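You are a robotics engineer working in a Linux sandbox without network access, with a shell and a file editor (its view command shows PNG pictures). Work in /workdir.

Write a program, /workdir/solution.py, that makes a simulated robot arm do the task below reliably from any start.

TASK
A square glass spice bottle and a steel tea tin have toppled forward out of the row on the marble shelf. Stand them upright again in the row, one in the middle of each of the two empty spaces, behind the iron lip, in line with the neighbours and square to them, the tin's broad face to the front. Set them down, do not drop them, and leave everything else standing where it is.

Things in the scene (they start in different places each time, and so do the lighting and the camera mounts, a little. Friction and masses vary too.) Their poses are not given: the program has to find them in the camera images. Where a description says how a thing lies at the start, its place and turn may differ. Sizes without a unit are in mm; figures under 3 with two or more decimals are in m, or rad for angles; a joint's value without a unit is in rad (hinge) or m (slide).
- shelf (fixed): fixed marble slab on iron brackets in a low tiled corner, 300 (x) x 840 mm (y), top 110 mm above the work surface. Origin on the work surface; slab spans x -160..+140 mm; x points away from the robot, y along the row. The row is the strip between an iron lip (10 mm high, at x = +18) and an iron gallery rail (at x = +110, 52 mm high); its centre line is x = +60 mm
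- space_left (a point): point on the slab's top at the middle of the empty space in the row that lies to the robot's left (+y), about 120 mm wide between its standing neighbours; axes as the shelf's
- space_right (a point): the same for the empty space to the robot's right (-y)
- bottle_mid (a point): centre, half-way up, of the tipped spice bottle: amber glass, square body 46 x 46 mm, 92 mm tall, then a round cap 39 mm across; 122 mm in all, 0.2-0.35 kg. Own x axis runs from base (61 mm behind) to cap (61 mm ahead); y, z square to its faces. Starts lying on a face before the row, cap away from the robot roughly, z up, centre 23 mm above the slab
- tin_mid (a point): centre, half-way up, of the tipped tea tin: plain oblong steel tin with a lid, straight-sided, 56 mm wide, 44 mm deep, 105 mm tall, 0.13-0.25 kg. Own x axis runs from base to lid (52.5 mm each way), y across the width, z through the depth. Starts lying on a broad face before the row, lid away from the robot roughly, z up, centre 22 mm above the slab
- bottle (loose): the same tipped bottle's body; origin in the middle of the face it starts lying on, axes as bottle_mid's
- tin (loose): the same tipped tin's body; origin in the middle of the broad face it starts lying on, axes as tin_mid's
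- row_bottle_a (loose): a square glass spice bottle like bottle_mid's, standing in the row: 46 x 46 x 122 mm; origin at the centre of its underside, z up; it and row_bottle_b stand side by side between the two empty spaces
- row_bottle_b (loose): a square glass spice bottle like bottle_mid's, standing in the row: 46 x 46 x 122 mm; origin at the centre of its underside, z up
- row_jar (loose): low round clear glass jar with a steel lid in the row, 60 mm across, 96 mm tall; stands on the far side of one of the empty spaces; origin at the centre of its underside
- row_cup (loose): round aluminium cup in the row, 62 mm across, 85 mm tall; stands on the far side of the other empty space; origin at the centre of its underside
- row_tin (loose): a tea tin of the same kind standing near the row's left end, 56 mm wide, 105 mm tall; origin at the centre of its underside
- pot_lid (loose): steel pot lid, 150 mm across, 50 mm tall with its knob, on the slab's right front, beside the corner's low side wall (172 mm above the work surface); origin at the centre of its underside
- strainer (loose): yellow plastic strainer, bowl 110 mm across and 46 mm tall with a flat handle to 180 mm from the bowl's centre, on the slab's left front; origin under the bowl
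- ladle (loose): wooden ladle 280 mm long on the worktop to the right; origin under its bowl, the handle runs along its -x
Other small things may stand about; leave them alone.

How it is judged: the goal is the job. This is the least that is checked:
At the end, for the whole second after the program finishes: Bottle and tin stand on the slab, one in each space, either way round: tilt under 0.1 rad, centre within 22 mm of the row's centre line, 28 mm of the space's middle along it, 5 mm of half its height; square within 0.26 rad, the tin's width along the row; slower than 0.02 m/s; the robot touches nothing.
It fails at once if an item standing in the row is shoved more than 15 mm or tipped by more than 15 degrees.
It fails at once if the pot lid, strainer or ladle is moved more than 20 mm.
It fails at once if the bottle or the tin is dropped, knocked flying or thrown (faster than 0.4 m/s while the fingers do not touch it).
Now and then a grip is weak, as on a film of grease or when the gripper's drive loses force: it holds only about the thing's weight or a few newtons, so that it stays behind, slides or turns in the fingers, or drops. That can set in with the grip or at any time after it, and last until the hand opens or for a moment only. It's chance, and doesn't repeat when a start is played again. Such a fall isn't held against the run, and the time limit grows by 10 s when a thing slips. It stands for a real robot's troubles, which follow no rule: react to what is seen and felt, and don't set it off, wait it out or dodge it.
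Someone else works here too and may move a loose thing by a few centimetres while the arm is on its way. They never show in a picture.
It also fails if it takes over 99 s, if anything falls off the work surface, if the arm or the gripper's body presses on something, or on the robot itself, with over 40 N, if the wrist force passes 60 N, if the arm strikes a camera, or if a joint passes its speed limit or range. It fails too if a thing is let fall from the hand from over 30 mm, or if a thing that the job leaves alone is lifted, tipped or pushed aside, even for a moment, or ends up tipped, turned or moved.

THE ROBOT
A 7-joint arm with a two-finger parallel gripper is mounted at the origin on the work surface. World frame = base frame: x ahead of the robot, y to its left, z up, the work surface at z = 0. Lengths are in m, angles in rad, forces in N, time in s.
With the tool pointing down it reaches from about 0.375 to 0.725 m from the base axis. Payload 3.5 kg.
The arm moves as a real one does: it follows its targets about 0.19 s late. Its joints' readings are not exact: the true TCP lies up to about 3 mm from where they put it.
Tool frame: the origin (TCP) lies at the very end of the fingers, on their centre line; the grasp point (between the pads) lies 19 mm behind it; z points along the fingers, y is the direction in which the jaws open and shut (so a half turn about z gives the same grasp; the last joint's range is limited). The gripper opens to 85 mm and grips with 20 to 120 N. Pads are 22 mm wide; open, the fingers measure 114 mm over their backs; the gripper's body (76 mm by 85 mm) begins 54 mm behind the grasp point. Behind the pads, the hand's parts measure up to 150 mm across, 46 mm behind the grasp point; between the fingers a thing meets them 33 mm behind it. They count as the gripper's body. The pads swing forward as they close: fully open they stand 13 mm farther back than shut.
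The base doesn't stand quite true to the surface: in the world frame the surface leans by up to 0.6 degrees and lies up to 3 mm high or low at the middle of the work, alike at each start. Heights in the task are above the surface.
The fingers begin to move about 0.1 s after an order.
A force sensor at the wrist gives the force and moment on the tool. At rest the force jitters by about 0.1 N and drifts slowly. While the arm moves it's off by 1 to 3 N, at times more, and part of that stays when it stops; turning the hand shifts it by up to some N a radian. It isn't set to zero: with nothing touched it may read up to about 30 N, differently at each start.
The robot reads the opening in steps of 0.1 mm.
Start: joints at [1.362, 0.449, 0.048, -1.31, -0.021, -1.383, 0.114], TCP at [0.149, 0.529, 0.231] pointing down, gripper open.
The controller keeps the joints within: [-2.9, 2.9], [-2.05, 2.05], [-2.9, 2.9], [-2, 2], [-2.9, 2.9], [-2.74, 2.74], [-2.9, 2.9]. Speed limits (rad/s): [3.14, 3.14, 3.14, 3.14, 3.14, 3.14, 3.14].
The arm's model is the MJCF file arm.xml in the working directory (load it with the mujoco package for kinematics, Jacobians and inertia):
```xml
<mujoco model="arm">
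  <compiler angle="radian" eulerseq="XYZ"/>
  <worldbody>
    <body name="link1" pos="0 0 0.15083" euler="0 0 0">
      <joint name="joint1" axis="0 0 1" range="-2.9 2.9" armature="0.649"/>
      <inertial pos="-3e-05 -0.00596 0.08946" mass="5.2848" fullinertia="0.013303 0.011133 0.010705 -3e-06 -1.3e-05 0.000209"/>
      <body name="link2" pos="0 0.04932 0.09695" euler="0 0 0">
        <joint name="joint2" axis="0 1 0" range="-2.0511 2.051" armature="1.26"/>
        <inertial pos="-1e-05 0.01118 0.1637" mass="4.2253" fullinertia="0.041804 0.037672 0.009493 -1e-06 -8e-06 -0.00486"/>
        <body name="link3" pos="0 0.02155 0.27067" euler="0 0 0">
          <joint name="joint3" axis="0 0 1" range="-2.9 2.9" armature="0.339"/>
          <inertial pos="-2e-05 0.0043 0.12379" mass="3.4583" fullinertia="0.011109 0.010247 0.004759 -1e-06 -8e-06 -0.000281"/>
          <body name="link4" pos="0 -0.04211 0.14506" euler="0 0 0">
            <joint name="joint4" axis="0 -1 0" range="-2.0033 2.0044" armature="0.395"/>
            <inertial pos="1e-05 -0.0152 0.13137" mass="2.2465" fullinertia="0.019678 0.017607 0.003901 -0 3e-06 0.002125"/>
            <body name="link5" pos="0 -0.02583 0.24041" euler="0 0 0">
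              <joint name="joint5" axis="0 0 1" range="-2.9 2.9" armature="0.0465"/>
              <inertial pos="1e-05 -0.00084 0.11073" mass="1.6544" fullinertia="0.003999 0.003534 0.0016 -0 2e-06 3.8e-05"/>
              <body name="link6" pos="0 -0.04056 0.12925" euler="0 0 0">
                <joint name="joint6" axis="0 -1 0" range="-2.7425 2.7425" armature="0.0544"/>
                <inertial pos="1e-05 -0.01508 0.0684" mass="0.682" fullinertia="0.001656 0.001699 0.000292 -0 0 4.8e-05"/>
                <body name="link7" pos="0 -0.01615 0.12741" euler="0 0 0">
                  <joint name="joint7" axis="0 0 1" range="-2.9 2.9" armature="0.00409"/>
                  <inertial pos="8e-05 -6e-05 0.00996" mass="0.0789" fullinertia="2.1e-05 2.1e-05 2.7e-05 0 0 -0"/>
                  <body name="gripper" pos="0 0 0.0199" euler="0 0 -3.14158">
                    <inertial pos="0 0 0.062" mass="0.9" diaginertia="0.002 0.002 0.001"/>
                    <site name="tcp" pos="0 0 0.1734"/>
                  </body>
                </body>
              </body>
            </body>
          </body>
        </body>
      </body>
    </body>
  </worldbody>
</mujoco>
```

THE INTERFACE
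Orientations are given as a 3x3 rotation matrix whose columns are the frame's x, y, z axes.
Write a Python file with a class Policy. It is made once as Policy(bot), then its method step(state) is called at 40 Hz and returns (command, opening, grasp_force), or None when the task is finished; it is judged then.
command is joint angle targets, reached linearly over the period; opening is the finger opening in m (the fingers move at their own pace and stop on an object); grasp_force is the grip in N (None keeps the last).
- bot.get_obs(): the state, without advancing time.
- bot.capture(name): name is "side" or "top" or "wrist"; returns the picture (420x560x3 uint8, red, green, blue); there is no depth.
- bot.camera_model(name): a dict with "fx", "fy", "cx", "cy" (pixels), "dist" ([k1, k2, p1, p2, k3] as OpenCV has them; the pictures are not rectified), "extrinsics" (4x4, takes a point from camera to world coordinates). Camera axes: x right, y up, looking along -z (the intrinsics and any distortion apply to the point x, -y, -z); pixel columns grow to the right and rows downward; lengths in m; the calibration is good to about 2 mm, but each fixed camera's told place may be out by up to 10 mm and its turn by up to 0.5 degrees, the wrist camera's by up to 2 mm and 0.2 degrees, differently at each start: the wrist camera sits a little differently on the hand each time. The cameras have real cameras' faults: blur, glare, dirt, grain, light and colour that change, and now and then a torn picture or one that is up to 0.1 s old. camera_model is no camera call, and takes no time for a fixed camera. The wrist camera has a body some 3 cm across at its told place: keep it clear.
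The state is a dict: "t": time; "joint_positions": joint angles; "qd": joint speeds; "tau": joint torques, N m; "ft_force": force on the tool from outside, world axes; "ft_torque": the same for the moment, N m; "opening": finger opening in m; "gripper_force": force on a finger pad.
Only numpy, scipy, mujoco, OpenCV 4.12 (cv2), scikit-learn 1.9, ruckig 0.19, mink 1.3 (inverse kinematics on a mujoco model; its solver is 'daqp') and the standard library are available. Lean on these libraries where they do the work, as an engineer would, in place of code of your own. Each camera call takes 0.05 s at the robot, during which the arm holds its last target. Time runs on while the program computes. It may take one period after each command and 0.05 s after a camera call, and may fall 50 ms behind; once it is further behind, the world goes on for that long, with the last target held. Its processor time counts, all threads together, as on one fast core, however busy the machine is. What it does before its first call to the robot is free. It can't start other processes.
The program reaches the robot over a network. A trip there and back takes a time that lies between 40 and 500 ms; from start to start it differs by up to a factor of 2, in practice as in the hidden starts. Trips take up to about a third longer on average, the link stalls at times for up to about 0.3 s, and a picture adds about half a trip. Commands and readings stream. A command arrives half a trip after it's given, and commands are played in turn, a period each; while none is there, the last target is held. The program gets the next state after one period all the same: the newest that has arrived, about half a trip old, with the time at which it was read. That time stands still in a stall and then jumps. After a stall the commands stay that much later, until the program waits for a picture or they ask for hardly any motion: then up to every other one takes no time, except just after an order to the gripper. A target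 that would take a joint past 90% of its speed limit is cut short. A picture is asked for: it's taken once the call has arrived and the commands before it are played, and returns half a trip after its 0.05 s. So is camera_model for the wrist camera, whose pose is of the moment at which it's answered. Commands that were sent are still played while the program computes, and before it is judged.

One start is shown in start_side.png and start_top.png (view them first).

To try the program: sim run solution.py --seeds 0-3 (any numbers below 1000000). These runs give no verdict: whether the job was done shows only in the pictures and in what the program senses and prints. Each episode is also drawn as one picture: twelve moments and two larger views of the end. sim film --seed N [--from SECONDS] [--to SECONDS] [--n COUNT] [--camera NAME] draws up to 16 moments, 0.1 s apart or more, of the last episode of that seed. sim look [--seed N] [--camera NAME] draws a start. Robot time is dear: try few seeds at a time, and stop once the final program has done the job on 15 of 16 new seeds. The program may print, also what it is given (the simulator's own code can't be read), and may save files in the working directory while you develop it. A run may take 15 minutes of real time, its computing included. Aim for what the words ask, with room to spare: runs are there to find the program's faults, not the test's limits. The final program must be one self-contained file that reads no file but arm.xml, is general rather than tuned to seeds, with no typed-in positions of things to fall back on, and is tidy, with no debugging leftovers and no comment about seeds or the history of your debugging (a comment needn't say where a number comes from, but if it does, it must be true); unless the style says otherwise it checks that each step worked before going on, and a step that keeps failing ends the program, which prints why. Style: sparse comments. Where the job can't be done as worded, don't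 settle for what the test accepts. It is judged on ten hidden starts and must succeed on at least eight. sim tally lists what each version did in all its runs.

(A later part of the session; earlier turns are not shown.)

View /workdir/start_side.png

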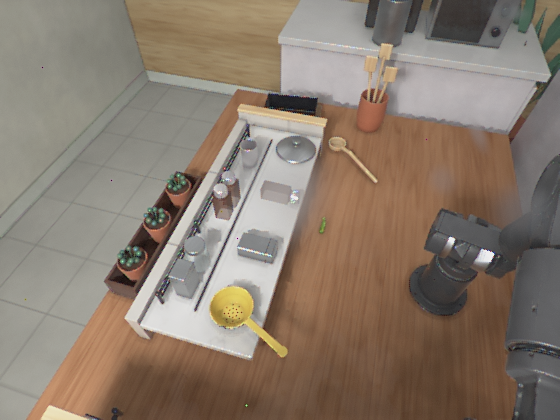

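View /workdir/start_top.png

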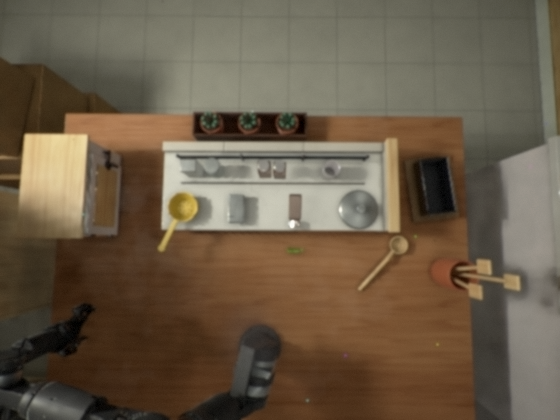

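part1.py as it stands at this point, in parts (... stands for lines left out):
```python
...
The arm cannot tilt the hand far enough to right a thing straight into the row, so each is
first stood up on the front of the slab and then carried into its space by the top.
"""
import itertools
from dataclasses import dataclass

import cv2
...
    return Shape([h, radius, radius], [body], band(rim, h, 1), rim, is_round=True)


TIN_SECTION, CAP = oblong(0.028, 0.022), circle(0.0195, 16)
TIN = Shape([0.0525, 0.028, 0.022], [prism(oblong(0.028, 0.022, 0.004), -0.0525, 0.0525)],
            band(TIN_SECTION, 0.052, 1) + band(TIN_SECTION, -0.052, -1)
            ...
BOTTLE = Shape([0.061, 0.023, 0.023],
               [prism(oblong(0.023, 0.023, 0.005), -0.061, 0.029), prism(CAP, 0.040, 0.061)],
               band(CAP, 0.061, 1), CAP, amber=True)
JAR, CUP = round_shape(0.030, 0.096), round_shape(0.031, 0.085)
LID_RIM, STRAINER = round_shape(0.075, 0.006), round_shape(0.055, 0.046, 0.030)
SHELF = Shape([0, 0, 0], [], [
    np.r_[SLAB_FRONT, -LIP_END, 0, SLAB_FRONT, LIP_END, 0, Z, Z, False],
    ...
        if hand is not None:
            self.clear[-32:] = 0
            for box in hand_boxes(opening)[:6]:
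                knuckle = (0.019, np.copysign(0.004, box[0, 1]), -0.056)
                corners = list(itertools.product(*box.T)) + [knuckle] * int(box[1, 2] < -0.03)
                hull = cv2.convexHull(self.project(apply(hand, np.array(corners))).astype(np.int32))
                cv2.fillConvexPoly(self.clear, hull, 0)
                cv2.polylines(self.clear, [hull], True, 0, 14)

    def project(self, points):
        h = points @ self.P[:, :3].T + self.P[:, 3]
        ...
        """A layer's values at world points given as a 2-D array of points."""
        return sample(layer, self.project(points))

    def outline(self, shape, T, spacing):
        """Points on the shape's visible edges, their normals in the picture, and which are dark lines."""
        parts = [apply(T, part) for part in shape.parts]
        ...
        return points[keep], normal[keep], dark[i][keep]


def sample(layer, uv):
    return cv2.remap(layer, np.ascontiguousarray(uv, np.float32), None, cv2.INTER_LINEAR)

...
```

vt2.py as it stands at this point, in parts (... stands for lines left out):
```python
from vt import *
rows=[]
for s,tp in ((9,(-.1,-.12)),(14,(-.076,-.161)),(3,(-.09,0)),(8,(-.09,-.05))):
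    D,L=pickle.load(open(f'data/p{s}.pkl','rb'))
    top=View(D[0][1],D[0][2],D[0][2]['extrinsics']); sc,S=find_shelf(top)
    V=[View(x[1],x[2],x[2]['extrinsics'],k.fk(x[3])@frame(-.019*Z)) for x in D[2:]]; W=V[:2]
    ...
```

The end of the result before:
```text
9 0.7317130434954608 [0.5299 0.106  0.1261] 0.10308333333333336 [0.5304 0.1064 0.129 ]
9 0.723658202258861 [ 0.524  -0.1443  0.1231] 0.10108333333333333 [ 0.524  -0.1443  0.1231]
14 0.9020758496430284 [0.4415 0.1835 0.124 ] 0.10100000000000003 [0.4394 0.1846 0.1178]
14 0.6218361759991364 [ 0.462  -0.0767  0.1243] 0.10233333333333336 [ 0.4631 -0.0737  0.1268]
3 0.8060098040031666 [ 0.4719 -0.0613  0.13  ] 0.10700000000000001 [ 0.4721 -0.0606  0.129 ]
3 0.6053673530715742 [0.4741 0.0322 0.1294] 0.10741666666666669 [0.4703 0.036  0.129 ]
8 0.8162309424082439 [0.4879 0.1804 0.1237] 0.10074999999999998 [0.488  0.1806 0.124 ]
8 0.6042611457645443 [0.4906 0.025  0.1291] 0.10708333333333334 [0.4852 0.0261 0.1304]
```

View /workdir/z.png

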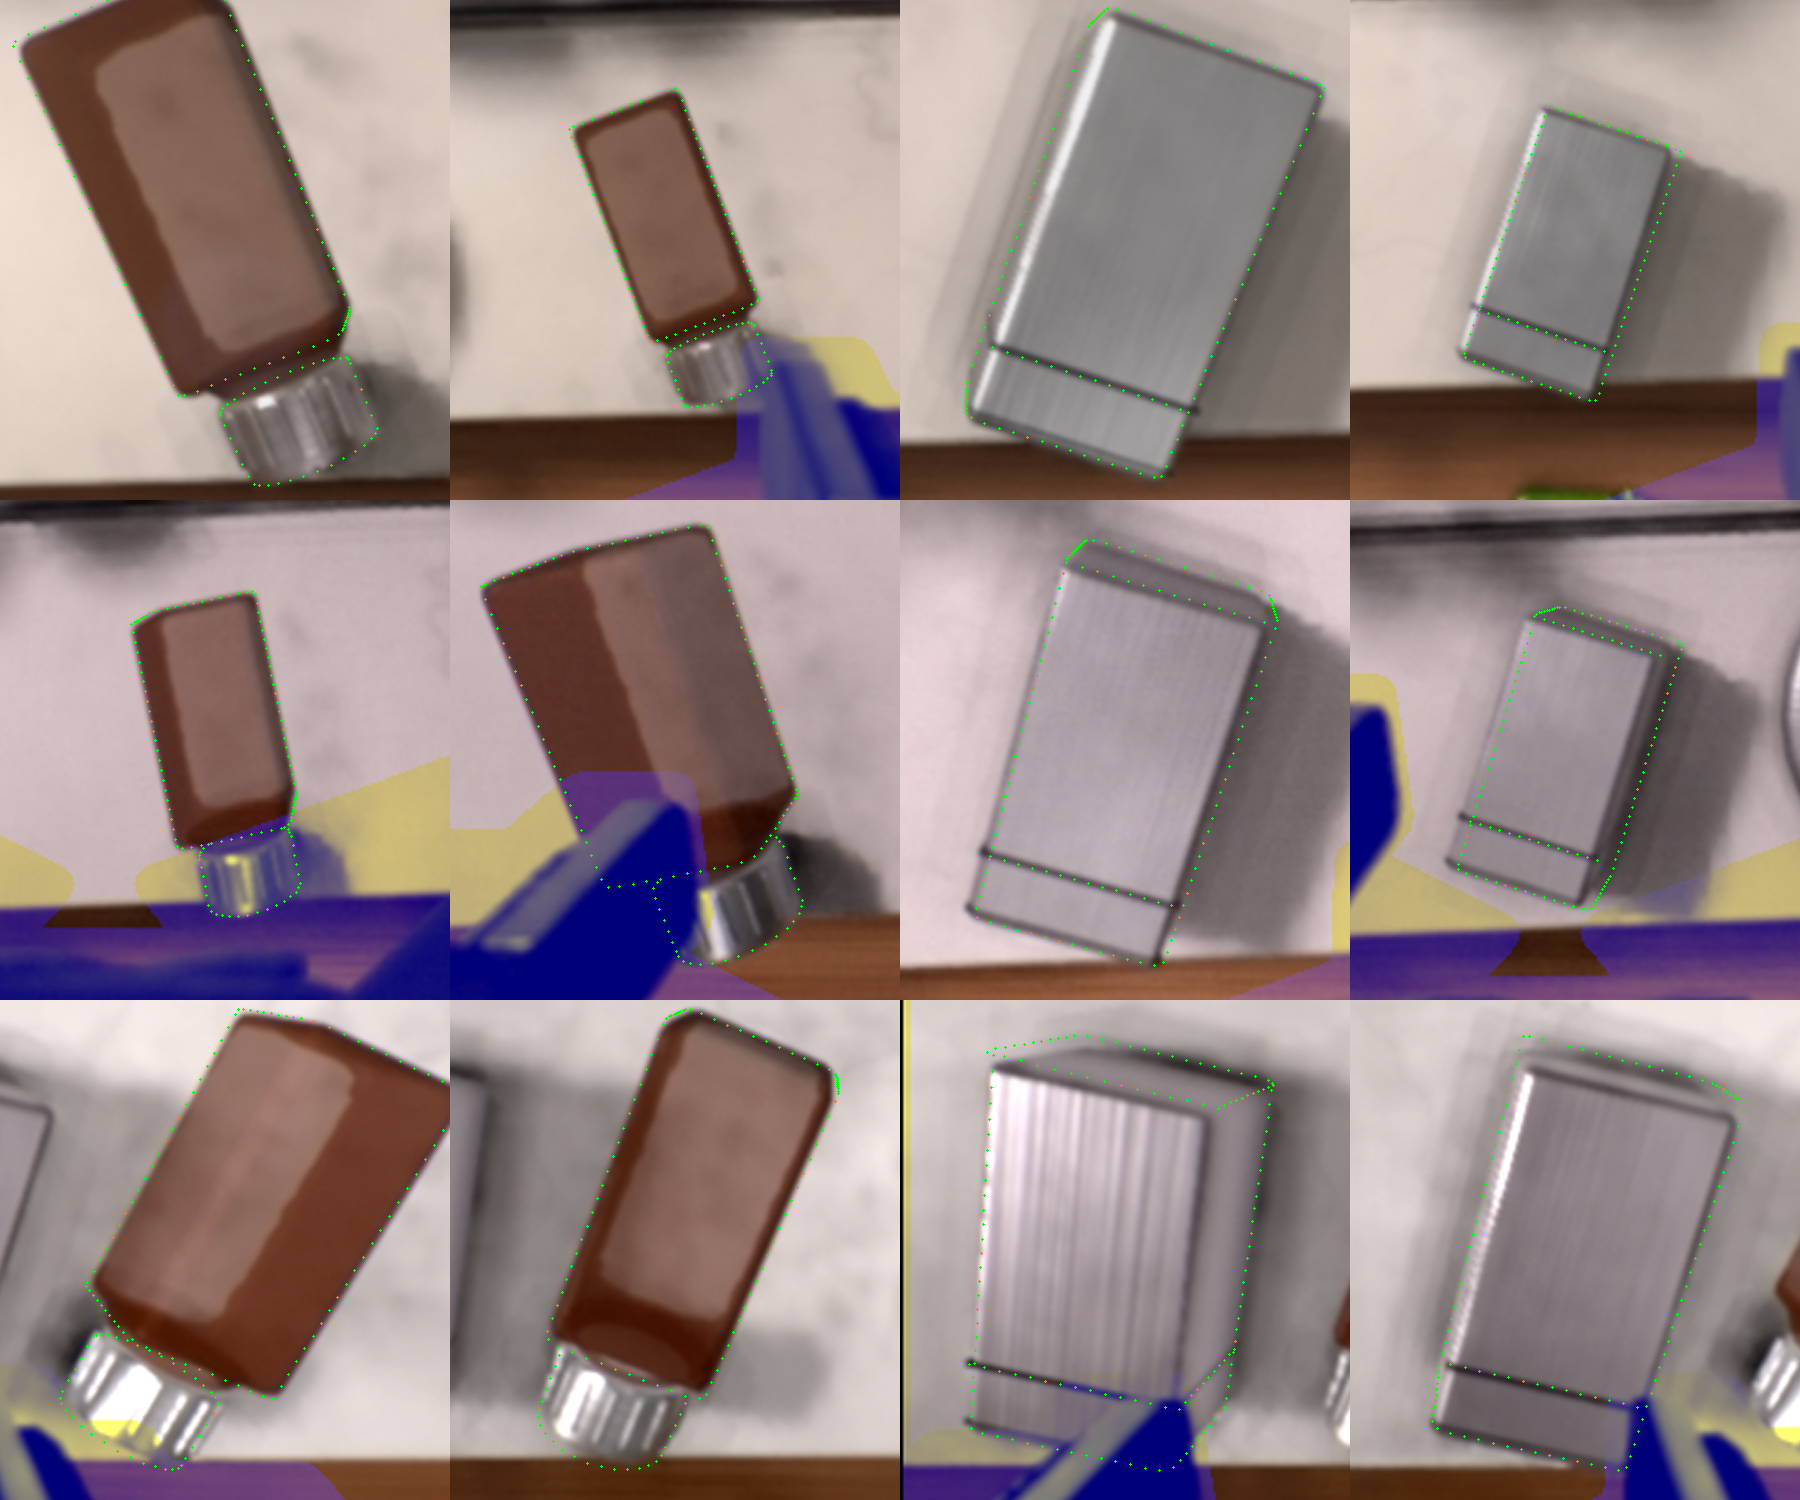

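```bash
cd /workdir; python - <<'E'
s=open('part1.py').read()
a=s.index("TIN_SECTION, CAP ="); b=s.index("JAR, CUP =")
s=s[:a]+'''TIN_SECTION, CAP = oblong(0.028, 0.022), circle(0.019, 16)
TIN = Shape([0.0525, 0.028, 0.022], [prism(oblong(0.028, 0.022, 0.005), -0.052, 0.052)],
            [m for x in (-0.051, 0.0325, 0.051) for m in band(TIN_SECTION, x, dark=True)], TIN_SECTION)
BOTTLE = Shape([0.061, 0.023, 0.023],
               [np.vstack([prism(oblong(0.023, 0.023, 0.006), -0.058, 0.027),
                           prism(oblong(0.020, 0.020, 0.005), -0.061, 0.031)]), prism(CAP, 0.040, 0.0605)],
               band(CAP, 0.0605, 1), CAP, amber=True)
'''+s[b:]
s=s.replace("round_shape(0.075, 0.006)","round_shape(0.074, 0.006)")
s=s.replace("import itertools\n","import copy\nimport itertools\n")
s=s.replace('''    def outline(self, shape''','''    def without(self, solids):
        """A copy in which the edges of known things, given as point sets, are wiped out."""
        view = copy.copy(self)
        view.unknown = np.ones_like(self.clear)
        for points in solids:
            if (points @ self.P[2, :3] + self.P[2, 3]).min() > 0.02:
                blot(view.unknown, self.project(points), 6)
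        view.slope = self.slope * view.unknown[..., None]
        return view

    def outline(self, shape''')
s=s.replace('''                hull = cv2.convexHull(self.project(apply(hand, np.array(corners))).astype(np.int32))
                cv2.fillConvexPoly(self.clear, hull, 0)
                cv2.polylines(self.clear, [hull], True, 0, 14)
''','''                blot(self.clear, self.project(apply(hand, np.array(corners))), 12)
        self.unknown = self.clear
''')
s=s.replace('''def sample(layer''','''def blot(mask, uv, border):
    hull = cv2.convexHull(uv.round().astype(np.int32))
    cv2.fillConvexPoly(mask, hull, 0)
    cv2.polylines(mask, [hull], True, 0, border)


def sample(layer''')
s=s.replace("points))\n            cover","points)) * view.at(view.unknown, points)[..., None]\n            cover")
s=s.replace("knuckle = (0.019, np.copysign(0.004, box[0, 1]), -0.056)","knuckle = (0.019, np.copysign(0.008, box[0, 1]), -0.066)")
open('part1.py','w').write(s)
E
cat > part2.py <<'E'


# ---------------------------------------------------------------- planning

class Setback(Exception):
    """A step did not work."""


class Dropped(Setback):
    """The thing has left the fingers."""


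@dataclass
class Solid:
    """A box, or a cylinder about its own x axis."""
    pose: np.ndarray
    half: np.ndarray
    is_round: bool = False

    def distance(self, points):
        p = np.abs((points - self.pose[:3, 3]) @ self.pose[:3, :3]).T
        half = np.asarray(self.half)[:, None]
        d = np.array([p[0], np.hypot(p[1], p[2])]) - half[:2] if self.is_round else p - half
        return np.sqrt(np.sum(np.maximum(d, 0) ** 2, axis=0)) + np.minimum(d.max(axis=0), 0)

    def corners(self):
        h, w, d = self.half
        return apply(self.pose, prism(circle(w) if self.is_round else oblong(w, d), -h, h))


def solid(shape, T, margin=0.0):
    return Solid(T, shape.half + margin, shape.is_round)


def box_skin(low, high, spacing):
    axes = [np.linspace(a, b, int((b - a) / spacing) + 2) for a, b in zip(low, high)]
    points = np.array(list(itertools.product(*axes)))
    return points[((points == low) | (points == high)).any(axis=1)]


def clearance(points, solids, radius=0.0):
    return min(np.min(s.distance(points) - radius) for s in solids)


def crowding(gap, wanted):
    return 4 * max(0.0, 1 - gap / wanted) ** 2


class Arm:
    """Kinematics of the grasp point."""
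    SPEED = np.array([1.1, 1.0, 1.2, 1.2, 1.6, 1.6, 2.0])

    def __init__(self):
        self.model = mujoco.MjModel.from_xml_path("arm.xml")
        self.model.site_pos[0, 2] -= GRASP_POINT
        self.data = mujoco.MjData(self.model)
        self.config = mink.Configuration(self.model)
        self.model.jnt_range[5] = -2.2, 2.2  # keeps the camera off the forearm
        self.model.jnt_range -= [-0.04, 0.04]
        self.path_limit = mink.ConfigurationLimit(self.model)
        self.model.jnt_range -= [-0.06, 0.06]
        self.goal_limit = mink.ConfigurationLimit(self.model)
        self.model.jnt_range += [-0.1, 0.1]
        self.task = mink.FrameTask("tcp", "site", 1.0, 0.3, lm_damping=0.5)

    def pose(self, q):
        self.data.qpos[:] = q
        mujoco.mj_kinematics(self.model, self.data)
        T = frame(self.data.site_xpos[0])
        T[:3, :3] = self.data.site_xmat[0].reshape(3, 3)
        return T

    def spheres(self, q):
        """Centres and radii covering the arm from the elbow to the flange."""
        self.pose(q)
        elbow, fore, wrist, flange = self.data.xpos[4:8]
        fore_end = fore + self.data.xmat[5].reshape(3, 3) @ [0, 0.015, 0.129]
        centres = [elbow, (elbow + fore) / 2, fore, (fore + fore_end) / 2, fore_end, wrist,
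                   (wrist + flange) / 2, flange]
        return np.array(centres), np.array([0.11, 0.07, 0.06, 0.06, 0.06, 0.06, 0.052, 0.046])

    def solve(self, T, q, limit=None, turn_cost=0.3):
        self.task.set_orientation_cost(turn_cost)
        self.task.set_target(mink.SE3.from_matrix(T))
        self.config.update(q)
        last = np.inf
        for _ in range(25):
            v = mink.solve_ik(self.config, [self.task], 1.0, "daqp", 1e-4, limits=[limit or self.path_limit])
            self.config.integrate_inplace(v, 1.0)
            error = np.linalg.norm(self.task.cost * self.task.compute_error(self.config))
            if error < 5e-5:
                return self.config.q
            if error > 0.97 * last:
                break
            last = error
        return None

    def reach(self, T):
        """Elbow-up joint angles for a pose, one set for each way round of the last joint."""
        seed = np.array([np.arctan2(T[1, 3], T[0, 3]) + 0.1, 0.4, 0, -1.6, 0, -1.1, 0])
        q = self.solve(T, seed, self.goal_limit, [0.3, 0.3, 0])
        if q is None:
            return []
        rest = inv(self.pose(q)) @ T
        rolls = q[6] + np.arctan2(rest[1, 0], rest[0, 0]) + 2 * np.pi * np.array([-1, 0, 1])
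        found = [self.solve(T, np.r_[q[:6], np.clip(r, -2.79, 2.79)], self.goal_limit)
                 for r in rolls if abs(r) < 3.3]
        return [q for q in found if q is not None and abs(q[2]) < 1.2 and q[1] < 1.35]

    def line(self, q, *poses):
        """Joint path along straight lines through the poses, or None."""
        path = [q]
        for B in poses:
            A = self.pose(path[-1])
            spin = Rotation.from_matrix(B[:3, :3] @ A[:3, :3].T).as_rotvec()
            for s in np.linspace(0, 1, int(max(distance(A, B) / 0.02, turn(A, B) / 0.15)) + 2)[1:]:
                T = A + s * (B - A)
                T[:3, :3] = Rotation.from_rotvec(s * spin).as_matrix() @ A[:3, :3]
                path.append(self.solve(T, path[-1]))
                if path[-1] is None:
                    return None
        return path

    def swing(self, q0, q1, rise, via=()):
        """Joint path that blends q0 into q1 while the grasp point goes up, across and down, or None."""
        A, B = self.pose(q0), self.pose(q1)
        level = max(A[2, 3], B[2, 3]) + rise
        up = self.line(q0, raised(A, max(level - A[2, 3], 0)))
        down = self.line(q1, raised(B, max(level - B[2, 3], 0)))
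        if up is None or down is None:
            return None
        track = np.array([self.pose(up[-1])[:3, 3], *[[*p[:2], level] for p in via], self.pose(down[-1])[:3, 3]])
        knots = np.r_[0, np.cumsum(np.linalg.norm(np.diff(track, axis=0), axis=1) + 1e-6)]
        across = []
        for s in np.linspace(0, 1, 16)[1:-1]:
            q = up[-1] + s * (down[-1] - up[-1])
            T = self.pose(q)
            T[:3, 3] = [np.interp(s * knots[-1], knots, c) for c in track.T]
            across.append(self.solve(T, q, turn_cost=0.0))
            if across[-1] is None:
                return None
        return up + across + down[::-1]

    def travel(self, q0, q1):
        return np.max(np.abs(q1 - q0) / self.SPEED)

    def timed(self, path, speed, pace=1.0, blend=0.4):
        """One target per period along a joint path, with the corners and ends smoothed."""
        path = np.array(path)
        points = np.array([self.pose(q)[:3, 3] for q in path])
        steps = np.maximum(np.linalg.norm(np.diff(points, axis=0), axis=1) / speed,
                           np.max(np.abs(np.diff(path, axis=0)) / (pace * self.SPEED), axis=1))
        knots = np.r_[0, np.cumsum(steps + 1e-6)]
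        window = np.hanning(round(blend / DT) + 2)[1:-1]
        times = DT * np.arange(2 - len(window), int(knots[-1] / DT) + len(window) + 1)
        return np.transpose([np.convolve(np.interp(times, knots, c), window / window.sum(), "valid")
                             for c in path.T])


@dataclass
class Move:
    """One pick and place: joints above the grasp, hand pose and opening for it, the thing's goal."""
    cost: float
    style: tuple
    hover: np.ndarray
    grasp: np.ndarray
    width: float
    opening: float
    goal: np.ndarray
    via: tuple = ()


class Scene:
    """What has been seen of the shelf and the things on it."""
    FOUND = 0.42

    def __init__(self, top):
        score, self.shelf = find_shelf(top)
        if score < 0.25:
            raise Setback("the shelf was not found")
        self.strainer = [(inv(self.shelf) @ s.pose, s.half, s.is_round) for s in self.find_strainer(top)]
        self.standing, self.spaces, self.things = [], [], {}

    def local(self, T):
        return apply(inv(self.shelf), T[:3, 3])

    def block(self, low, high):
        return Solid(self.shelf @ frame(np.add(low, high) / 2), np.subtract(high, low) / 2)

    def find_strainer(self, top):
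        bowl = search(STRAINER, [top], self.shelf, (SLAB_FRONT, 0), (SLAB_END / 2, SLAB_END))[0][1]
        rays = [frame(bowl[:3, 3], rz=a) for a in np.arange(0, 2 * np.pi, 0.04)]
        colour = top.at(top.log, np.array([apply(r, np.linspace([0.07, 0, 0.02], [0.17, 0, 0.02], 20)) for r in rays]))
        yellow = np.mean(colour @ [-0.5, 1.5, -1], axis=1)
        return [solid(STRAINER, bowl, 0.010),
                Solid(rays[yellow.argmax()] @ frame(0.115 * X), np.array([0.075, 0.025, 0.030]))]

    def fixtures(self):
        return [self.block([SLAB_FRONT, -SLAB_END, -SLAB_HEIGHT], [SLAB_BACK, SLAB_END, 0]),
                self.block([LIP_X - 0.003, -LIP_END, 0], [LIP_X + 0.003, LIP_END, 0.010]),
                self.block([RAIL_X - 0.005, -SLAB_END, 0], [SLAB_BACK + 0.04, SLAB_END, 0.062]),
                self.block([SLAB_FRONT - 0.02, -SLAB_END - 0.07, -0.1], [SLAB_BACK + 0.05, 0.015 - SLAB_END, 0.08]),
                Solid(frame(-Z), np.array([2, 2, 1.02])),
                Solid(STANDING, np.array([0.36, 0.14, 0.14]), True)]

    def obstacles(self, skip=None):
        """Everything solid, the slab first."""
        return (self.fixtures() + self.standing
                + [solid(SHAPES[n], T) for n, T in self.things.items() if n != skip])

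    def unexplained(self, views, name=None):
        """The views without the edges of everything known but the named thing."""
        known = [s.corners() for s in self.standing]
        known += [apply(T, np.vstack(SHAPES[n].parts)) for n, T in self.things.items() if n != name]
        ys = np.linspace(-SLAB_END, SLAB_END, 7)
        for a, b in zip(ys, ys[1:]):
            known += [self.block([LIP_X - 0.002, a, -0.003], [LIP_X + 0.002, b, 0.010]).corners(),
                      self.block([RAIL_X - 0.004, a, 0.045], [RAIL_X + 0.004, b, 0.055]).corners(),
                      self.block([SLAB_FRONT, a, 0], [SLAB_FRONT, b, 0]).corners()]
        return [v.without(known) for v in views]

    def map_row(self, views):
        """Pin the shelf down with the wrist camera and find what stands on it, and the two spaces."""
        self.standing = []
        self.shelf = fit(SHELF, self.shelf, views, [0.035, 0, 0, 0, 0, 0.03], self.shelf[:3, :3], 4, 0.01)[1]
        views = self.unexplained(views)
        row = (ROW_X - 0.01, ROW_X + 0.01)

        def best(shapes, x_range, y_range):
            score, T, shape = max(((*search(s, views, self.shelf, x_range, sorted(y_range))[0], s) for s in shapes),
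                                  key=lambda f: f[0])
            if score < 0.2:
                raise Setback("the things standing on the shelf were not all found")
            self.standing.append(solid(shape, T, 0.003))
            return self.local(T)[1]

        first = best([BOTTLE], row, (-SPACE, SPACE))
        sides = [sorted(first + side * np.array([0.048, 0.075])) for side in (-1, 1)]
        second = best([BOTTLE], row, max(sides, key=lambda ys: search(BOTTLE, views, self.shelf, row, ys)[0][0]))
        self.spaces = []
        for side, bottle in zip((-1, 1), sorted([first, second])):
            near = bottle + side * BOTTLE.half[1]
            far = best([JAR, CUP], row, near + side * (SPACE + JAR.half[1] + np.array([-0.02, 0.02])))
            self.spaces.append((near + far - side * JAR.half[1]) / 2)
        best([LID_RIM], (SLAB_FRONT, 0), (-SLAB_END, -SLAB_END / 2))
        rim = self.standing.pop().pose
        self.standing += [Solid(raised(rim, h - 0.003), np.array([h, r, r]), True)
                          for h, r in ((0.007, 0.078), (0.013, 0.062), (0.027, 0.022))]
        self.standing += [Solid(self.shelf @ T, half, is_round) for T, half, is_round in self.strainer]

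    def locate(self, name, views, near=None):
        """Search for a thing over the whole slab, or close to a pose. Gives whether it was found."""
        views = self.unexplained(views, name)
        if near is None:
            area = (SLAB_FRONT, RAIL_X - 0.02), (-LIP_END, LIP_END)
        else:
            area = [(c - 0.06, c + 0.06) for c in self.local(near)[:2]]
        found = search(SHAPES[name], views, self.shelf, *area, lying=True)
        if near is not None:
            found.append(self.confirm(name, views, near))
        score, T = max(found, key=lambda f: f[0])
        if score > self.FOUND:
            self.things[name] = T
        return score > self.FOUND

    @staticmethod
    def confirm(name, views, T):
        score, T = fit(SHAPES[name], T, views, [0.008, 0.008, 0, 0, 0, 0.1], spacing=0.003)
        return score * colour_match(SHAPES[name], T, views), T

    def track(self, name, view):
        """Refine a thing's pose if the view clearly shows it where it is believed to be."""
        score, T = self.confirm(name, self.unexplained([view], name), self.things[name])
        if score > self.FOUND + 0.1:
            self.things[name] = T
        return score > self.FOUND + 0.1

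    def in_place(self, name):
        T = self.things[name]
        x, y, _ = self.local(T)
        square = np.abs(self.shelf[:3, 1] @ T[:3, 1:3])
        return (T[2, 0] > np.cos(0.06) and abs(x - ROW_X) < 0.012 and min(abs(y - s) for s in self.spaces) < 0.015
                and (square[0] if name == "tin" else square.max()) > np.cos(0.14))


class Planner:
    LIFT = 0.024

    def __init__(self, arm, scene, mount):
        self.arm, self.scene = arm, scene
        self.camera = box_skin(mount[:3, 3] - 0.018, mount[:3, 3] + 0.018, 0.02)
        self.skins = {}

    def hand(self, opening):
        if opening not in self.skins:
            self.skins[opening] = np.vstack([self.camera] + [box_skin(*b, 0.018) for b in hand_boxes(opening)])
        return self.skins[opening]

    def gap(self, path, points, solids):
        """Least distance from the solids to the arm and to points on the hand along a joint path."""
        spheres = [self.arm.spheres(q) for q in path]
        spheres += [(apply(self.arm.pose(q), points), np.zeros(len(points))) for q in path]
        return clearance(np.vstack([s[0] for s in spheres]), solids, np.concatenate([s[1] for s in spheres]))

    def route(self, q0, q1, opening, name=None, grip=None, via=()):
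        """The lowest clear path between two joint positions, carrying the named thing, or None."""
        points, solids = self.hand(opening), self.scene.obstacles(name)
        if name:
            half = SHAPES[name].half
            points = np.vstack([points, apply(grip, box_skin(-half, half, 0.015))])
        wanted = min(0.012 if name else 0.02, self.gap([q0, q1], points, solids) - 0.002)
        for rise in (-1, -0.06, 0, 0.02, 0.045, 0.08, 0.13):
            path = self.arm.swing(q0, q1, rise, via) if rise >= 0 or not name else None
            if path and self.gap(path, points, solids) >= wanted:
                return path
        return None

    def plan(self, name, q, style=None):
        """The next move for a thing, keeping to a style of grasp if that is possible, or None."""
        moves = self.shelving if upright(self.scene.things[name]) else self.righting
        best = min(moves(name, q, style), key=lambda m: m.cost, default=None)
        return best or (self.plan(name, q) if style else None)

    def approaches(self, grasp, back):
        for q in self.arm.reach(grasp):
            path = self.arm.line(q, grasp @ frame(-back * Z))
            if path:
                yield path[-1]

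    def side_grasp(self, name, flip, tilt, solids):
        """The roomiest grasp across a lying thing as (cost, hand pose, width, opening), or None."""
        T, half = self.scene.things[name], SHAPES[name].half
        roll = max(range(4), key=lambda k: (T @ frame(rx=k * np.pi / 2))[2, 2])
        T, width, top = T @ frame(rx=roll * np.pi / 2), 2 * half[1 + roll % 2], half[2 - roll % 2]
        options = []
        for height, room in itertools.product((0.068, 0.076, 0.058, 0.048), (0.028, 0.018, 0.010)):
            grasp = T @ frame([height - half[0], 0, top - 0.016], ry=tilt + np.pi) @ frame(rz=flip * np.pi)
            gap = clearance(apply(grasp, self.hand(width + room)), solids[1:])
            if gap > -0.001:
                cost = 2 * crowding(gap, 0.010) + crowding(room, 0.028) + 30 * abs(height - 0.068)
                options.append((cost, grasp, width, width + room))
        return min(options, key=lambda o: o[0], default=None)

    def righting(self, name, q, style):
        """Ways to pick a lying thing up and stand it on the front of the slab."""
        scene, arm = self.scene, self.arm
        T, height = scene.things[name], SHAPES[name].half[0]
        solids = scene.obstacles(name)
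        spots = []
        for x, y in itertools.product((-0.085, -0.11), np.arange(-0.24, 0.25, 0.04)):
            spot = scene.shelf @ frame([x, y, height])
            gap = clearance(apply(spot, np.array([[0, 0, 0.02 - height]])), solids[1:], 0.036)
            if gap > 0.02:
                spots.append((crowding(gap, 0.07) + 5 * distance(spot, T) - 15 * (x + 0.085), spot))
        for flip, tilt in [style] if style else itertools.product((0, 1), (0.0, 0.2, 0.38)):
            choice = self.side_grasp(name, flip, tilt, solids)
            hovers = list(self.approaches(choice[1], 0.055)) if choice else []
            if not hovers:
                continue
            cost, grasp, width, opening = choice
            held = STANDING @ inv(T) @ grasp
            facing = np.arctan2(held[1, 2], held[0, 2])
            if apply(held, self.hand(OPEN))[:, 2].min() + height < 0.010:
                continue
            options = []
            for heading in (-1.75, -1.5, -1.25, -1.0, -0.8, 0.8, 1.0, 1.25, 1.5, 1.75):
                spin = frame(rz=heading - facing)
                for spot_cost, spot in spots:
                    place = spot @ spin @ held
                    stretch = np.linalg.norm(apply(place, -0.3 * Z) - 0.25 * Z)
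                    if stretch > 0.44:
                        options.append((spot_cost + 3 * abs(stretch - 0.5), place, spot @ spin @ STANDING))
            kept = 0
            for spot_cost, place, goal in sorted(options, key=lambda o: o[0]):
                if clearance(apply(place, self.hand(OPEN)), solids) < 0.010:
                    continue
                for q1 in arm.reach(place):
                    gap = self.gap([q1], self.hand(OPEN), solids)
                    if gap > 0.010:
                        kept += 1 if gap > 0.02 else 0.4
                        for hover in hovers:
                            time = 0.6 * arm.travel(q, hover) + arm.travel(hover, q1) + abs(hover[2]) + abs(q1[2])
                            yield Move(cost + spot_cost + crowding(gap, 0.035) + time, (flip, tilt),
                                       hover, grasp, width, opening, goal)
                if kept >= 4:
                    break

    def shelving(self, name, q, style):
        """Ways to carry a standing thing into a free space, with the jaws across the row."""
        scene, arm = self.scene, self.arm
        T, half = scene.things[name], SHAPES[name].half
        solids = scene.obstacles(name)
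        width, depth, rolls = (0.039, 0.007, range(4)) if name == "bottle" else (0.044, 0.014, (1, 3))
        opening = width + 0.030
        for roll in [r for r in rolls if style in (None, (r,))]:
            grip = frame((half[0] - depth) * X, ry=-np.pi / 2) @ frame(rz=roll * np.pi / 2)
            gap = clearance(apply(T @ grip, self.hand(opening)), solids)
            hovers = list(self.approaches(T @ grip, depth + 0.045)) if gap > 0.002 else []
            for y, quarter in itertools.product(scene.spaces, range(4)):
                goal = scene.shelf @ frame([ROW_X, y, half[0]], rz=quarter * np.pi / 2) @ STANDING
                place = goal @ grip
                if abs(place[:3, 1] @ scene.shelf[:3, 0]) < 0.9 or clearance(goal[None, :3, 3], solids) < 0.035:
                    continue
                via = (apply(scene.shelf, np.array([-0.035, y, 0])),) if distance(T, goal) > 0.08 else ()
                for hover, q1 in itertools.product(hovers, arm.reach(place)):
                    cost = (crowding(gap, 0.02) + 0.6 * arm.travel(q, hover) + arm.travel(hover, q1)
                            + 12 * distance(T, goal) + abs(hover[2]) + abs(q1[2]))
                    yield Move(cost, (roll,), hover, T @ grip, width, opening, goal, via)
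E
cat > part3.py <<'E'


# ---------------------------------------------------------------- the job

class Policy:
    TRIES = 6

    def __init__(self, bot):
        self.arm = Arm()
        self.bot = bot
        self.state = bot.get_obs()
        self.q = np.array(self.state["joint_positions"])
        self.opening = OPEN
        self.held_width = None
        self.wrist = self.mount = self.scene = self.planner = None
        self.script = self.run()

    def step(self, state):
        self.state = state
        try:
            next(self.script)
        except StopIteration:
            return None
        except Setback as reason:
            print(f"Giving up: {reason}.")
            return None
        return self.q, self.opening, GRIP

    def run(self):
        self.wrist = self.bot.camera_model("wrist")
        self.mount = inv(self.arm.pose(self.q)) @ self.wrist["extrinsics"]
        yield from self.persist(self.overview)
        yield from self.persist(self.survey)
        setbacks = 0
        for _ in range(4 + 2 * self.TRIES):
            try:
                yield from self.handle(*self.choose())
                if not self.remaining():
                    yield from self.inspect()
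            except Setback as reason:
                print(f"{self.state['t']:.1f} s: {reason}.")
                setbacks += 1
                if setbacks == self.TRIES or self.held_width:
                    raise
                yield from self.persist(self.survey)
            if not self.remaining():
                print("The bottle and the tin stand in the row.")
                return
        raise Setback("the things do not end up where they are put")

    def persist(self, step):
        for _ in range(2):
            try:
                return (yield from step())
            except Setback as reason:
                print(f"{self.state['t']:.1f} s: {reason}.")
        return (yield from step())

    def remaining(self):
        return [name for name in SHAPES if not self.scene.in_place(name)]

    def choose(self):
        """The next thing to handle and its move; a standing thing goes first."""
        for standing in (True, False):
            plans = [(name, self.planner.plan(name, self.q)) for name in self.remaining()
                     if upright(self.scene.things[name]) == standing]
            if any(move for _, move in plans):
                return min((p for p in plans if p[1]), key=lambda p: p[1].cost)
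        raise Setback(f"there is no safe way to grasp the {' or the '.join(self.remaining())}")

    # -- motion

    def hand(self):
        return self.arm.pose(self.q)

    def tick(self):
        yield
        if self.held_width and self.state["opening"] < self.held_width - 0.015:
            self.held_width = None
            raise Dropped("the thing slipped out of the fingers")

    def wait(self, seconds):
        for _ in range(round(seconds / DT)):
            yield from self.tick()

    def settle(self):
        for _ in range(60):
            lag = np.abs(self.state["joint_positions"] - self.q).max()
            if lag < 0.006 and np.abs(self.state["qd"]).max() < 0.03:
                return
            yield from self.tick()

    def follow(self, path, speed=0.4, pace=1.0, blend=0.4, guard=20.0):
        """Play a joint path; on a bump, go back along it a little."""
        if path is None:
            raise Setback("there is no clear path")
        targets = self.arm.timed(path, speed, pace, blend)
        zero = self.state["ft_force"]
        for i, self.q in enumerate(targets):
            yield from self.tick()
            if np.linalg.norm(self.state["ft_force"] - zero) > guard:
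                at = np.abs(targets[:i + 1] - self.state["joint_positions"]).max(axis=1).argmin()
                for self.q in targets[max(at - 14, 0):at + 1][::-1]:
                    yield from self.tick()
                raise Setback("the hand bumped into something")

    def slide(self, *poses, speed=0.12, guard=20.0):
        yield from self.follow(self.arm.line(self.q, *poses), speed, blend=0.25, guard=guard)

    def nearest(self, T):
        return min(self.arm.reach(T), key=lambda q: self.arm.travel(self.q, q), default=None)

    def lower(self, depth, force, speed):
        """Creep down until the wrist feels the given force. Gives whether it did."""
        start, readings, drop, stamp = self.hand(), [], 0.0, None
        while len(readings) < depth / (speed * DT) + 16:
            if self.state["t"] != stamp:
                stamp = self.state["t"]
                readings.append(self.state["ft_force"][2])
                if len(readings) > 3 and min(readings[-2:]) - np.median(readings[:-2][:20]) > force:
                    touch = self.arm.pose(self.state["joint_positions"])[2, 3]
                    self.creep(raised(start, touch - start[2, 3]))
                    return True
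                drop = min(depth, drop + speed * DT)
                self.creep(raised(start, -drop))
            yield from self.tick()
        return False

    def creep(self, T):
        q = self.arm.solve(T, self.q)
        if q is not None:
            self.q = q

    def close(self, width):
        while self.opening > width - 0.004:
            self.opening -= 0.08 * DT
            yield
        self.opening = 0.0
        readings = {}
        for _ in range(80):
            yield
            readings[self.state["t"]] = self.state["opening"]
            recent = list(readings.values())[-5:]
            if len(recent) == 5 and np.ptp(recent) < 0.0004 and recent[-1] < width + 0.005:
                break
        return abs(self.state["opening"] - width) < 0.005

    def release(self, opening):
        self.held_width = None
        self.opening = min(self.state["opening"], opening)
        for _ in range(80):
            self.opening = min(opening, self.opening + 0.08 * DT)
            yield
            if self.opening == opening and self.state["opening"] > opening - 0.008:
                return
        raise Setback("the fingers do not open")

    # -- seeing

    def look(self):
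        yield from self.settle()
        image = self.bot.capture("wrist")
        state = self.bot.get_obs()
        hand = self.arm.pose(state["joint_positions"])
        return View(image, self.wrist, hand @ self.mount, hand, state["opening"])

    def look_down(self, x, y, height):
        camera = self.scene.shelf @ frame([x, y, height], rz=-np.pi / 2) @ frame(rx=-0.12)
        q = self.nearest(camera @ inv(self.mount))
        yield from self.follow(None if q is None else self.planner.route(self.q, q, OPEN), 0.6)
        return (yield from self.look())

    def overview(self):
        camera = self.bot.camera_model("top")
        self.scene = Scene(View(self.bot.capture("top"), camera, camera["extrinsics"]))
        self.planner = Planner(self.arm, self.scene, self.mount)
        yield

    def survey(self):
        scene, views = self.scene, []
        self.opening = OPEN
        side = np.sign(scene.local(self.hand())[1])
        for y in (0.11 * side, -0.11 * side):
            views.append((yield from self.look_down(-0.05, y, 0.43)))
        if not scene.things:
            scene.map_row(views)
        for name in SHAPES:
            if not scene.locate(name, views):
                raise Setback(f"the {name} was not found")

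    def sight(self, name):
        """Update a thing's pose from where the hand is now."""
        for _ in range(2):
            view = yield from self.look()
            if self.scene.track(name, view) or self.scene.locate(name, [view], self.scene.things[name]):
                return view
        raise Setback(f"the {name} is not where it should be")

    def inspect(self):
        view = yield from self.look_down(0.0, np.mean(self.scene.spaces), 0.40)
        for name in SHAPES:
            if not self.scene.track(name, view):
                yield from self.sight(name)

    def check_grip(self, name, grip):
        """The thing's pose in the hand as the wrist camera sees it, and whether it has shifted."""
        view = yield from self.look()
        hand, shape = self.arm.pose(self.state["joint_positions"]), SHAPES[name]
        axes = hand[:3, :3]
        steady = fit(shape, hand @ grip, [view], [0.002, 0.003, 0.002, 0, 0.02, 0], axes, 3)[0]
        if steady > 0.6:
            return grip, False
        starts = [raised(hand @ frame(ry=a) @ grip, -d) for a in (-0.6, -0.3, 0, 0.3, 0.6) for d in (0.004, 0.02)]
        score, T = max((fit(shape, T, [view], [0.008, 0.002, 0.008, 0, 0.15, 0], axes, 5) for T in starts),
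                       key=lambda f: f[0])
        seen = inv(hand) @ T
        shifted = score > steady + 0.08 and (distance(seen, grip) > 0.004 or turn(seen, grip) > 0.06)
        return (seen if shifted else grip), shifted

    # -- handling

    def handle(self, name, move):
        """Pick a thing up, put it at the goal of its move and see how it stands."""
        scene = self.scene
        move = yield from self.pick(name, move)
        grip = inv(move.grasp) @ scene.things[name]
        try:
            yield from self.carry(name, move, grip)
        except Dropped:
            yield from self.wait(0.3)
            yield from self.slide(raised(self.hand(), 0.06))
            raise
        yield from self.release(move.width + 0.028)
        scene.things[name] = move.goal
        hand = self.hand()
        if scene.in_place(name):
            yield from self.slide(hand @ frame(-0.06 * Z))
            if self.remaining():
                yield from self.sight(name)
        else:
            yield from self.slide(raised(hand @ frame(-0.03 * Z), 0.03))

    def pick(self, name, move):
        scene = self.scene
        for _ in range(4):
            self.opening = OPEN
            yield from self.follow(self.planner.route(self.q, move.hover, OPEN))
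            self.opening = move.opening
            view = yield from self.sight(name)
            for other in set(SHAPES) - {name}:
                scene.track(other, view)
            move = self.planner.plan(name, self.q, move.style)
            if move is None:
                raise Setback(f"there is no safe way to grasp the {name}")
            hover = self.arm.pose(move.hover)
            if distance(hover, self.hand()) < 0.015 and self.arm.travel(self.q, move.hover) < 0.2:
                break
        else:
            raise Setback(f"the {name} does not keep still")
        self.opening = move.opening
        try:
            yield from self.slide(hover, move.grasp, speed=0.07, guard=8.0)
            yield from self.wait(0.1)
            if not (yield from self.close(move.width)):
                raise Setback(f"the fingers missed the {name}")
        except Setback:
            yield from self.release(move.opening)
            yield from self.slide(hover, guard=np.inf)
            raise
        self.held_width = move.width
        return move

    def carry(self, name, move, grip):
        """Take the gripped thing to its goal and set it down; if that fails, put it back."""
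        lift, origin = Planner.LIFT, self.scene.things[name]
        try:
            yield from self.slide(raised(move.grasp, lift), guard=np.inf)
            grip, shifted = yield from self.check_grip(name, grip)
            if shifted:
                raise Setback(f"the {name} slipped as it was lifted")
            yield from self.bring(name, grip, raised(move.goal, lift), move.via)
            for _ in range(3):
                grip, shifted = yield from self.check_grip(name, grip)
                if shifted:
                    print(f"{self.state['t']:.1f} s: the {name} has shifted in the fingers.")
                    yield from self.bring(name, grip, raised(move.goal, 0.012))
                yield from self.slide(raised(move.goal, 0.006) @ inv(grip), speed=0.05)
                yield from self.wait(0.2)
                if (yield from self.lower(0.018, 1.5, 0.007)):
                    return
                yield from self.slide(raised(self.hand(), 0.002))
            raise Setback(f"the {name} was not felt to touch the slab")
        except Setback:
            if self.held_width:
                yield from self.put_back(name, move, grip, origin)
            raise

    def bring(self, name, grip, pose, via=()):
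        q = self.nearest(pose @ inv(grip))
        path = None if q is None else self.planner.route(self.q, q, self.held_width, name, grip, via)
        yield from self.follow(path, 0.2, 0.85, 0.5)

    def put_back(self, name, move, grip, origin):
        if distance(self.hand(), raised(move.grasp, Planner.LIFT)) > 0.002:
            yield from self.bring(name, grip, raised(origin, Planner.LIFT))
        yield from self.lower(Planner.LIFT + 0.002, 10.0, 0.012)
        yield from self.release(move.opening)
        yield from self.slide(self.hand() @ frame(-0.05 * Z), guard=np.inf)
E
cat > devtail.py <<'E'


import pickle as _pk, time as _tm
_P=Policy; _LOG=dict(views=[],ticks=[],fits=[]); _S={}
def _t(): return f"{_S['p'].state['t']:.1f}"
def _r(a): return (np.asarray(a)*1000).round(1).tolist()
_vi=View.__init__
def _v(self,*a):
    _vi(self,*a); self.n=len(_LOG['views']); _LOG['views'].append((a,_S['p'].state['t']))
View.__init__=_v
def _desc(sc,T): return f"{_r(sc.local(T))} ax {T[:3,0].round(2).tolist()}"
_cf=Scene.confirm
def _c(name,views,T0):
    s,T=_cf(name,views,T0)
    if s>.15: print(_t(),'  confirm',name,round(s,2),_desc(_S['p'].scene,T),'d',_r((T-T0)[:2,3]),round(turn(T,T0),3)); _LOG['fits'].append((name,[v.n for v in views],T))
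    return s,T
Scene.confirm=staticmethod(_c)
_se=search
def search(shape,views,*a,**k):
    F=_se(shape,views,*a,**k); n=[x for x,v in globals().items() if v is shape][0].lower()
    _LOG['fits'].append((n,[v.n for v in views],F[0][1]))
    if k.get('lying'): print(_t(),'  search',n,[round(float(f[0]),2) for f in F[:3]],_desc(_S['p'].scene,F[0][1]))
    return F
_fit=fit
def fit(*a,**k):
    r=_fit(*a,**k); _S.setdefault('f',[]).append(r); return r
class Policy(_P):
    def __init__(s,bot): _S['p']=s; super().__init__(bot)
    def step(s,st):
        try: r=super().step(st)
        except BaseException:
            import traceback; print(traceback.format_exc()); r=None
        _LOG['ticks'].append((s.q,s.opening,st))
        if r is None or len(_LOG['views'])>_S.get('n',0): s.dump()
        return r
    def dump(s):
        if 'file' not in _S: _S['file']=f'data/r_{_tm.time():.3f}.pkl'; print('LOG',_S['file'])
        with open(_S['file'],'ab') as f: _pk.dump(dict(views=_LOG['views'][_S.get('n',0):],ticks=_LOG['ticks'],fits=_LOG['fits']),f)
        _S['n']=len(_LOG['views']); _LOG['ticks']=[]; _LOG['fits']=[]
    def handle(s,name,m):
        if 'sp' not in _S: _S['sp']=1; print('shelf',_r(s.scene.shelf[:3,3]),'spaces',_r(s.scene.spaces),[_r(s.scene.local(x.pose)[:2]) for x in s.scene.standing[:4]])
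        print(_t(),'HANDLE',name,m.style,'cost',round(m.cost,1),'open',round(m.opening-m.width,3),'goal',_r(s.scene.local(m.goal)[:2])); return (yield from super().handle(name,m))
    def check_grip(s,name,grip,*a):
        _S['f']=[]; g,sh=yield from super().check_grip(name,grip,*a); h=s.arm.pose(s.state['joint_positions'])
        b=max(_S['f'],key=lambda f:f[0]); e=inv(h)@b[1]; _S['g']=g; _S['nm']=name
        print(_t(),'  grip',round(_S['f'][0][0],2),round(b[0],2),_r((e-grip)[:3,3]),round(turn(e,grip),3),'SHIFT' if sh else '',_r(s.state['opening']),round(s.state['gripper_force']))
        _LOG['fits'].append((name,[len(_LOG['views'])-1],b[1])); return g,sh
    def lower(s,*a):
        r=yield from super().lower(*a); T=s.hand()@_S['g']; print(_t(),'  touch',r,'base z',_r(T[2,3]-SHAPES[_S['nm']].reach_down(T))); s.dump(); return r
E
cat > go.sh <<'E'
#!/bin/bash
cd /workdir; cat part1.py part2.py part3.py > solution.py; cat solution.py devtail.py > dev.py
sim run dev.py --seeds $1 > out.txt; awk '/^seed [0-9]+:/{s=$2+0} /LOG data/{system("mv " $2 " data/e" s ".pkl")}' out.txt; grep -v -e LOG -e printed out.txt | sed 's/(forces smoothed.*limit)//; s/^    //'
E
chmod +x go.sh; cat part1.py part2.py part3.py > solution.py
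cat > pt.py <<'E'
from solution import *
import pickle,time,k
arm=Arm()
for s in (3,8,9,14,22):
    D,L=pickle.load(open(f'data/p{s}.pkl','rb'))
    t=time.time(); sc=Scene(View(D[0][1],D[0][2],D[0][2]['extrinsics']))
    V=[View(x[1],x[2],x[2]['extrinsics'],arm.pose(x[3])) for x in D[2:]]
    mount=inv(arm.pose(D[2][3]))@D[2][2]['extrinsics']; pl=Planner(arm,sc,mount)
    sc.map_row(V[:2]); print(s,sc.spaces,[(sc.locate(n,V),sc.local(sc.things[n])) for n in SHAPES],time.time()-t)
    for y in (.11,-.11):
        q=arm.reach(sc.shelf@frame([-.05,y,.43],rz=-np.pi/2)@frame(rx=-.12)@inv(mount))[0]; assert pl.route(D[0][3],q,OPEN)
    for n in SHAPES:
        T0=sc.things[n]; qq=q
        for i in range(2):
            t=time.time(); m=pl.plan(n,qq); t1=time.time()-t
            if m is None: print(n,'none'); break
            grip=inv(m.grasp)@sc.things[n]; r=pl.route(qq,m.hover,OPEN)
            ql=arm.line(m.hover,m.grasp,raised(m.grasp,.024))[-1]; q1=min(arm.reach(raised(m.goal,.024)@inv(grip)),key=lambda x:arm.travel(x,ql)); r2=pl.route(ql,q1,m.width,n,grip,m.via)
            print('  ',n,m.style,round(m.cost,1),round(m.opening-m.width,3),sc.local(m.goal)[:2],m.hover.round(1),q1.round(1),r and len(arm.timed(r,.4))/40,r2 and (len(arm.timed(r2,.2,.85))/40,round(max(arm.pose(x)[2,3] for x in r2),3)),round(t1,2),round(time.time()-t,2))
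            sc.things[n]=m.goal; qq=arm.line(q1,raised(m.goal@inv(grip)@frame(-.03*Z),.03))[-1]
        sc.things[n]=T0
E
python pt.py
```

```text
3 [np.float64(-0.1078743319190253), np.float64(0.1257358806634848)] [(np.True_, array([-0.0766, -0.0858,  0.023 ])), (np.True_, array([-0.0778,  0.0085,  0.022 ]))] 1.3145115375518799
   bottle (1, 0.2) 3.8 0.018 [-0.11 -0.12] [ 0.1  0.2 -0.1 -1.9 -0.1 -0.9 -2.6] [-0.9  0.7  0.  -1.8  1.2 -1.6 -2.5] 1.675 (1.575, np.float64(0.192)) 0.19 0.23
   bottle (2,) 3.0 0.03 [ 0.06   -0.1079] [-0.1  0.2 -0.  -1.6  0.  -1.4 -1.1] [-0.1  0.6  0.1 -1.1 -0.1 -1.5 -1.6] 1.35 (1.25, np.float64(0.249)) 0.02 0.08
   tin (1, 0.2) 9.7 0.01 [-0.11 -0.16] [ 0.3  0.2 -0.1 -1.9 -0.1 -0.9 -2.6] [-1.   0.7  0.1 -1.7  1.1 -1.6 -2.5] 1.675 (2.325, np.float64(0.227)) 0.14 0.2
   tin (1,) 3.3 0.03 [ 0.06   -0.1079] [-0.2  0.2 -0.  -1.6  0.  -1.3 -2.8] [-0.1  0.6  0.1 -1.1 -0.1 -1.4 -1.6] 1.325 (1.775, np.float64(0.27)) 0.01 0.1
8 [np.float64(-0.11284755363717323), np.float64(0.120009835663324)] [(np.True_, array([-0.0775,  0.103 ,  0.023 ])), (np.True_, array([-0.0801, -0.0501,  0.022 ]))] 1.2924134731292725
   bottle (0, 0.38) 2.5 0.028 [-0.085  0.08 ] [ 1.   0.3 -0.4 -1.9 -0.1 -0.7  0.6] [ 1.   0.7 -0.1 -1.9 -1.1 -1.4 -0.6] 1.2 (1.3, np.float64(0.202)) 0.25 0.29
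   bottle (0,) 2.8 0.03 [0.06 0.12] [ 0.4  0.3  0.  -1.4 -0.  -1.4 -1.7] [ 0.3  0.7  0.2 -0.9 -0.1 -1.6 -1.2] 1.025 (1.175, np.float64(0.249)) 0.02 0.05
   tin (0, 0.38) 3.5 0.028 [-0.085 -0.12 ] [ 1.1  0.4 -1.  -1.9  0.4 -0.7  0.1] [ 0.6  0.7 -0.  -1.8 -1.  -1.5 -0.6] 1.275 (1.575, np.float64(0.202)) 0.18 0.21
   tin (1,) 2.9 0.03 [ 0.06   -0.1128] [ 0.   0.3  0.  -1.5 -0.  -1.3 -0.1] [-0.   0.7  0.1 -1.  -0.1 -1.5 -1.5] 0.975 (1.225, np.float64(0.225)) 0.01 0.05
9 [np.float64(-0.11637611177909458), np.float64(0.11632659911650363)] [(np.True_, array([-0.0844,  0.1282,  0.023 ])), (np.True_, array([-0.0963, -0.119 ,  0.022 ]))] 1.2802729606628418
   bottle (0, 0.38) 2.2 0.028 [-0.085  0.12 ] [ 0.3  0.2 -0.1 -1.9  0.1 -0.7 -0.2] [-0.4  0.6  0.1 -1.7  1.2 -1.3  0.9] 1.125 (1.4, np.float64(0.202)) 0.22 0.25
   bottle (0,) 2.8 0.03 [0.06   0.1163] [ 0.2  0.4  0.  -1.3 -0.  -1.4  2.2] [ 0.2  0.8  0.2 -0.7 -0.1 -1.6  1.8] 1.15 (1.125, np.float64(0.249)) 0.02 0.05
   tin (0, 0.38) 1.8 0.028 [-0.085 -0.12 ] [ 0.1  0.2 -0.2 -1.9 -0.  -0.7  0.2] [-0.8  0.6  0.1 -1.7  1.2 -1.3  0.9] 1.025 (1.525, np.float64(0.202)) 0.12 0.15
   tin (3,) 2.9 0.03 [ 0.06   -0.1164] [-0.2  0.5  0.1 -1.3 -0.  -1.4  0.6] [-0.2  0.9  0.2 -0.7 -0.1 -1.6  1.5] 1.15 (1.125, np.float64(0.225)) 0.01 0.04
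14 [np.float64(-0.12691626446143883), np.float64(0.10002405403335897)] [(np.True_, array([-0.0836,  0.0934,  0.023 ])), (np.True_, array([-0.0712, -0.1631,  0.022 ]))] 1.3031299114227295
   bottle (1, 0.2) 2.7 0.028 [-0.085  0.12 ] [ 0.7  0.2 -0.1 -1.9 -0.1 -0.9 -2.8] [-0.2  0.6  0.  -1.8  1.3 -1.5 -2.5] 1.825 (1.575, np.float64(0.202)) 0.23 0.26
   bottle (2,) 2.7 0.03 [0.06 0.1 ] [ 0.5  0.3  0.  -1.5 -0.  -1.4 -1. ] [ 0.3  0.6  0.1 -1.  -0.1 -1.5 -1.2] 1.35 (1.125, np.float64(0.249)) 0.02 0.08
   tin (1, 0.38) 3.6 0.028 [-0.085 -0.12 ] [ 1.   0.6 -1.3 -1.9  0.8 -0.8  2.9] [ 0.7  0.6 -0.1 -1.9 -0.9 -1.5  2.6] 1.775 (1.875, np.float64(0.202)) 0.17 0.2
   tin (1,) 3.4 0.03 [ 0.06   -0.1269] [ 0.1  0.2 -0.  -1.6  0.  -1.3 -0.1] [-0.   0.6  0.1 -1.2 -0.  -1.4 -1.5] 1.75 (1.25, np.float64(0.225)) 0.01 0.07
22 [np.float64(-0.11419954113998372), np.float64(0.12845519754969564)] [(np.True_, array([-0.084 ,  0.1557,  0.023 ])), (np.True_, array([-0.0738, -0.0909,  0.022 ]))] 1.3778047561645508
   bottle (1, 0.38) 3.4 0.028 [-0.085  0.08 ] [ 1.4  0.4 -1.1 -1.9  0.6 -0.8  2.6] [ 1.   0.6 -0.1 -1.9 -0.9 -1.5  2.6] 1.725 (1.7, np.float64(0.202)) 0.19 0.23
   bottle (2,) 2.6 0.03 [0.06   0.1285] [ 0.4  0.2 -0.  -1.6  0.  -1.4  1.6] [ 0.3  0.6  0.1 -1.1 -0.  -1.4  1.9] 0.975 (1.2, np.float64(0.249)) 0.02 0.06
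   tin (1, 0.2) 5.3 0.028 [-0.085 -0.04 ] [ 0.9  0.7 -1.3 -1.7  0.7 -1.   2.9] [-0.7  0.7  0.  -1.8  1.1 -1.7 -2.5] 1.85 (3.725, np.float64(0.202)) 0.19 0.22
   tin (1,) 3.1 0.03 [ 0.06   -0.1142] [ 0.1  0.2 -0.  -1.7  0.  -1.3 -2.8] [-0.1  0.5  0.1 -1.2 -0.  -1.4 -1.6] 1.175 (1.3, np.float64(0.225)) 0.01 0.04
```

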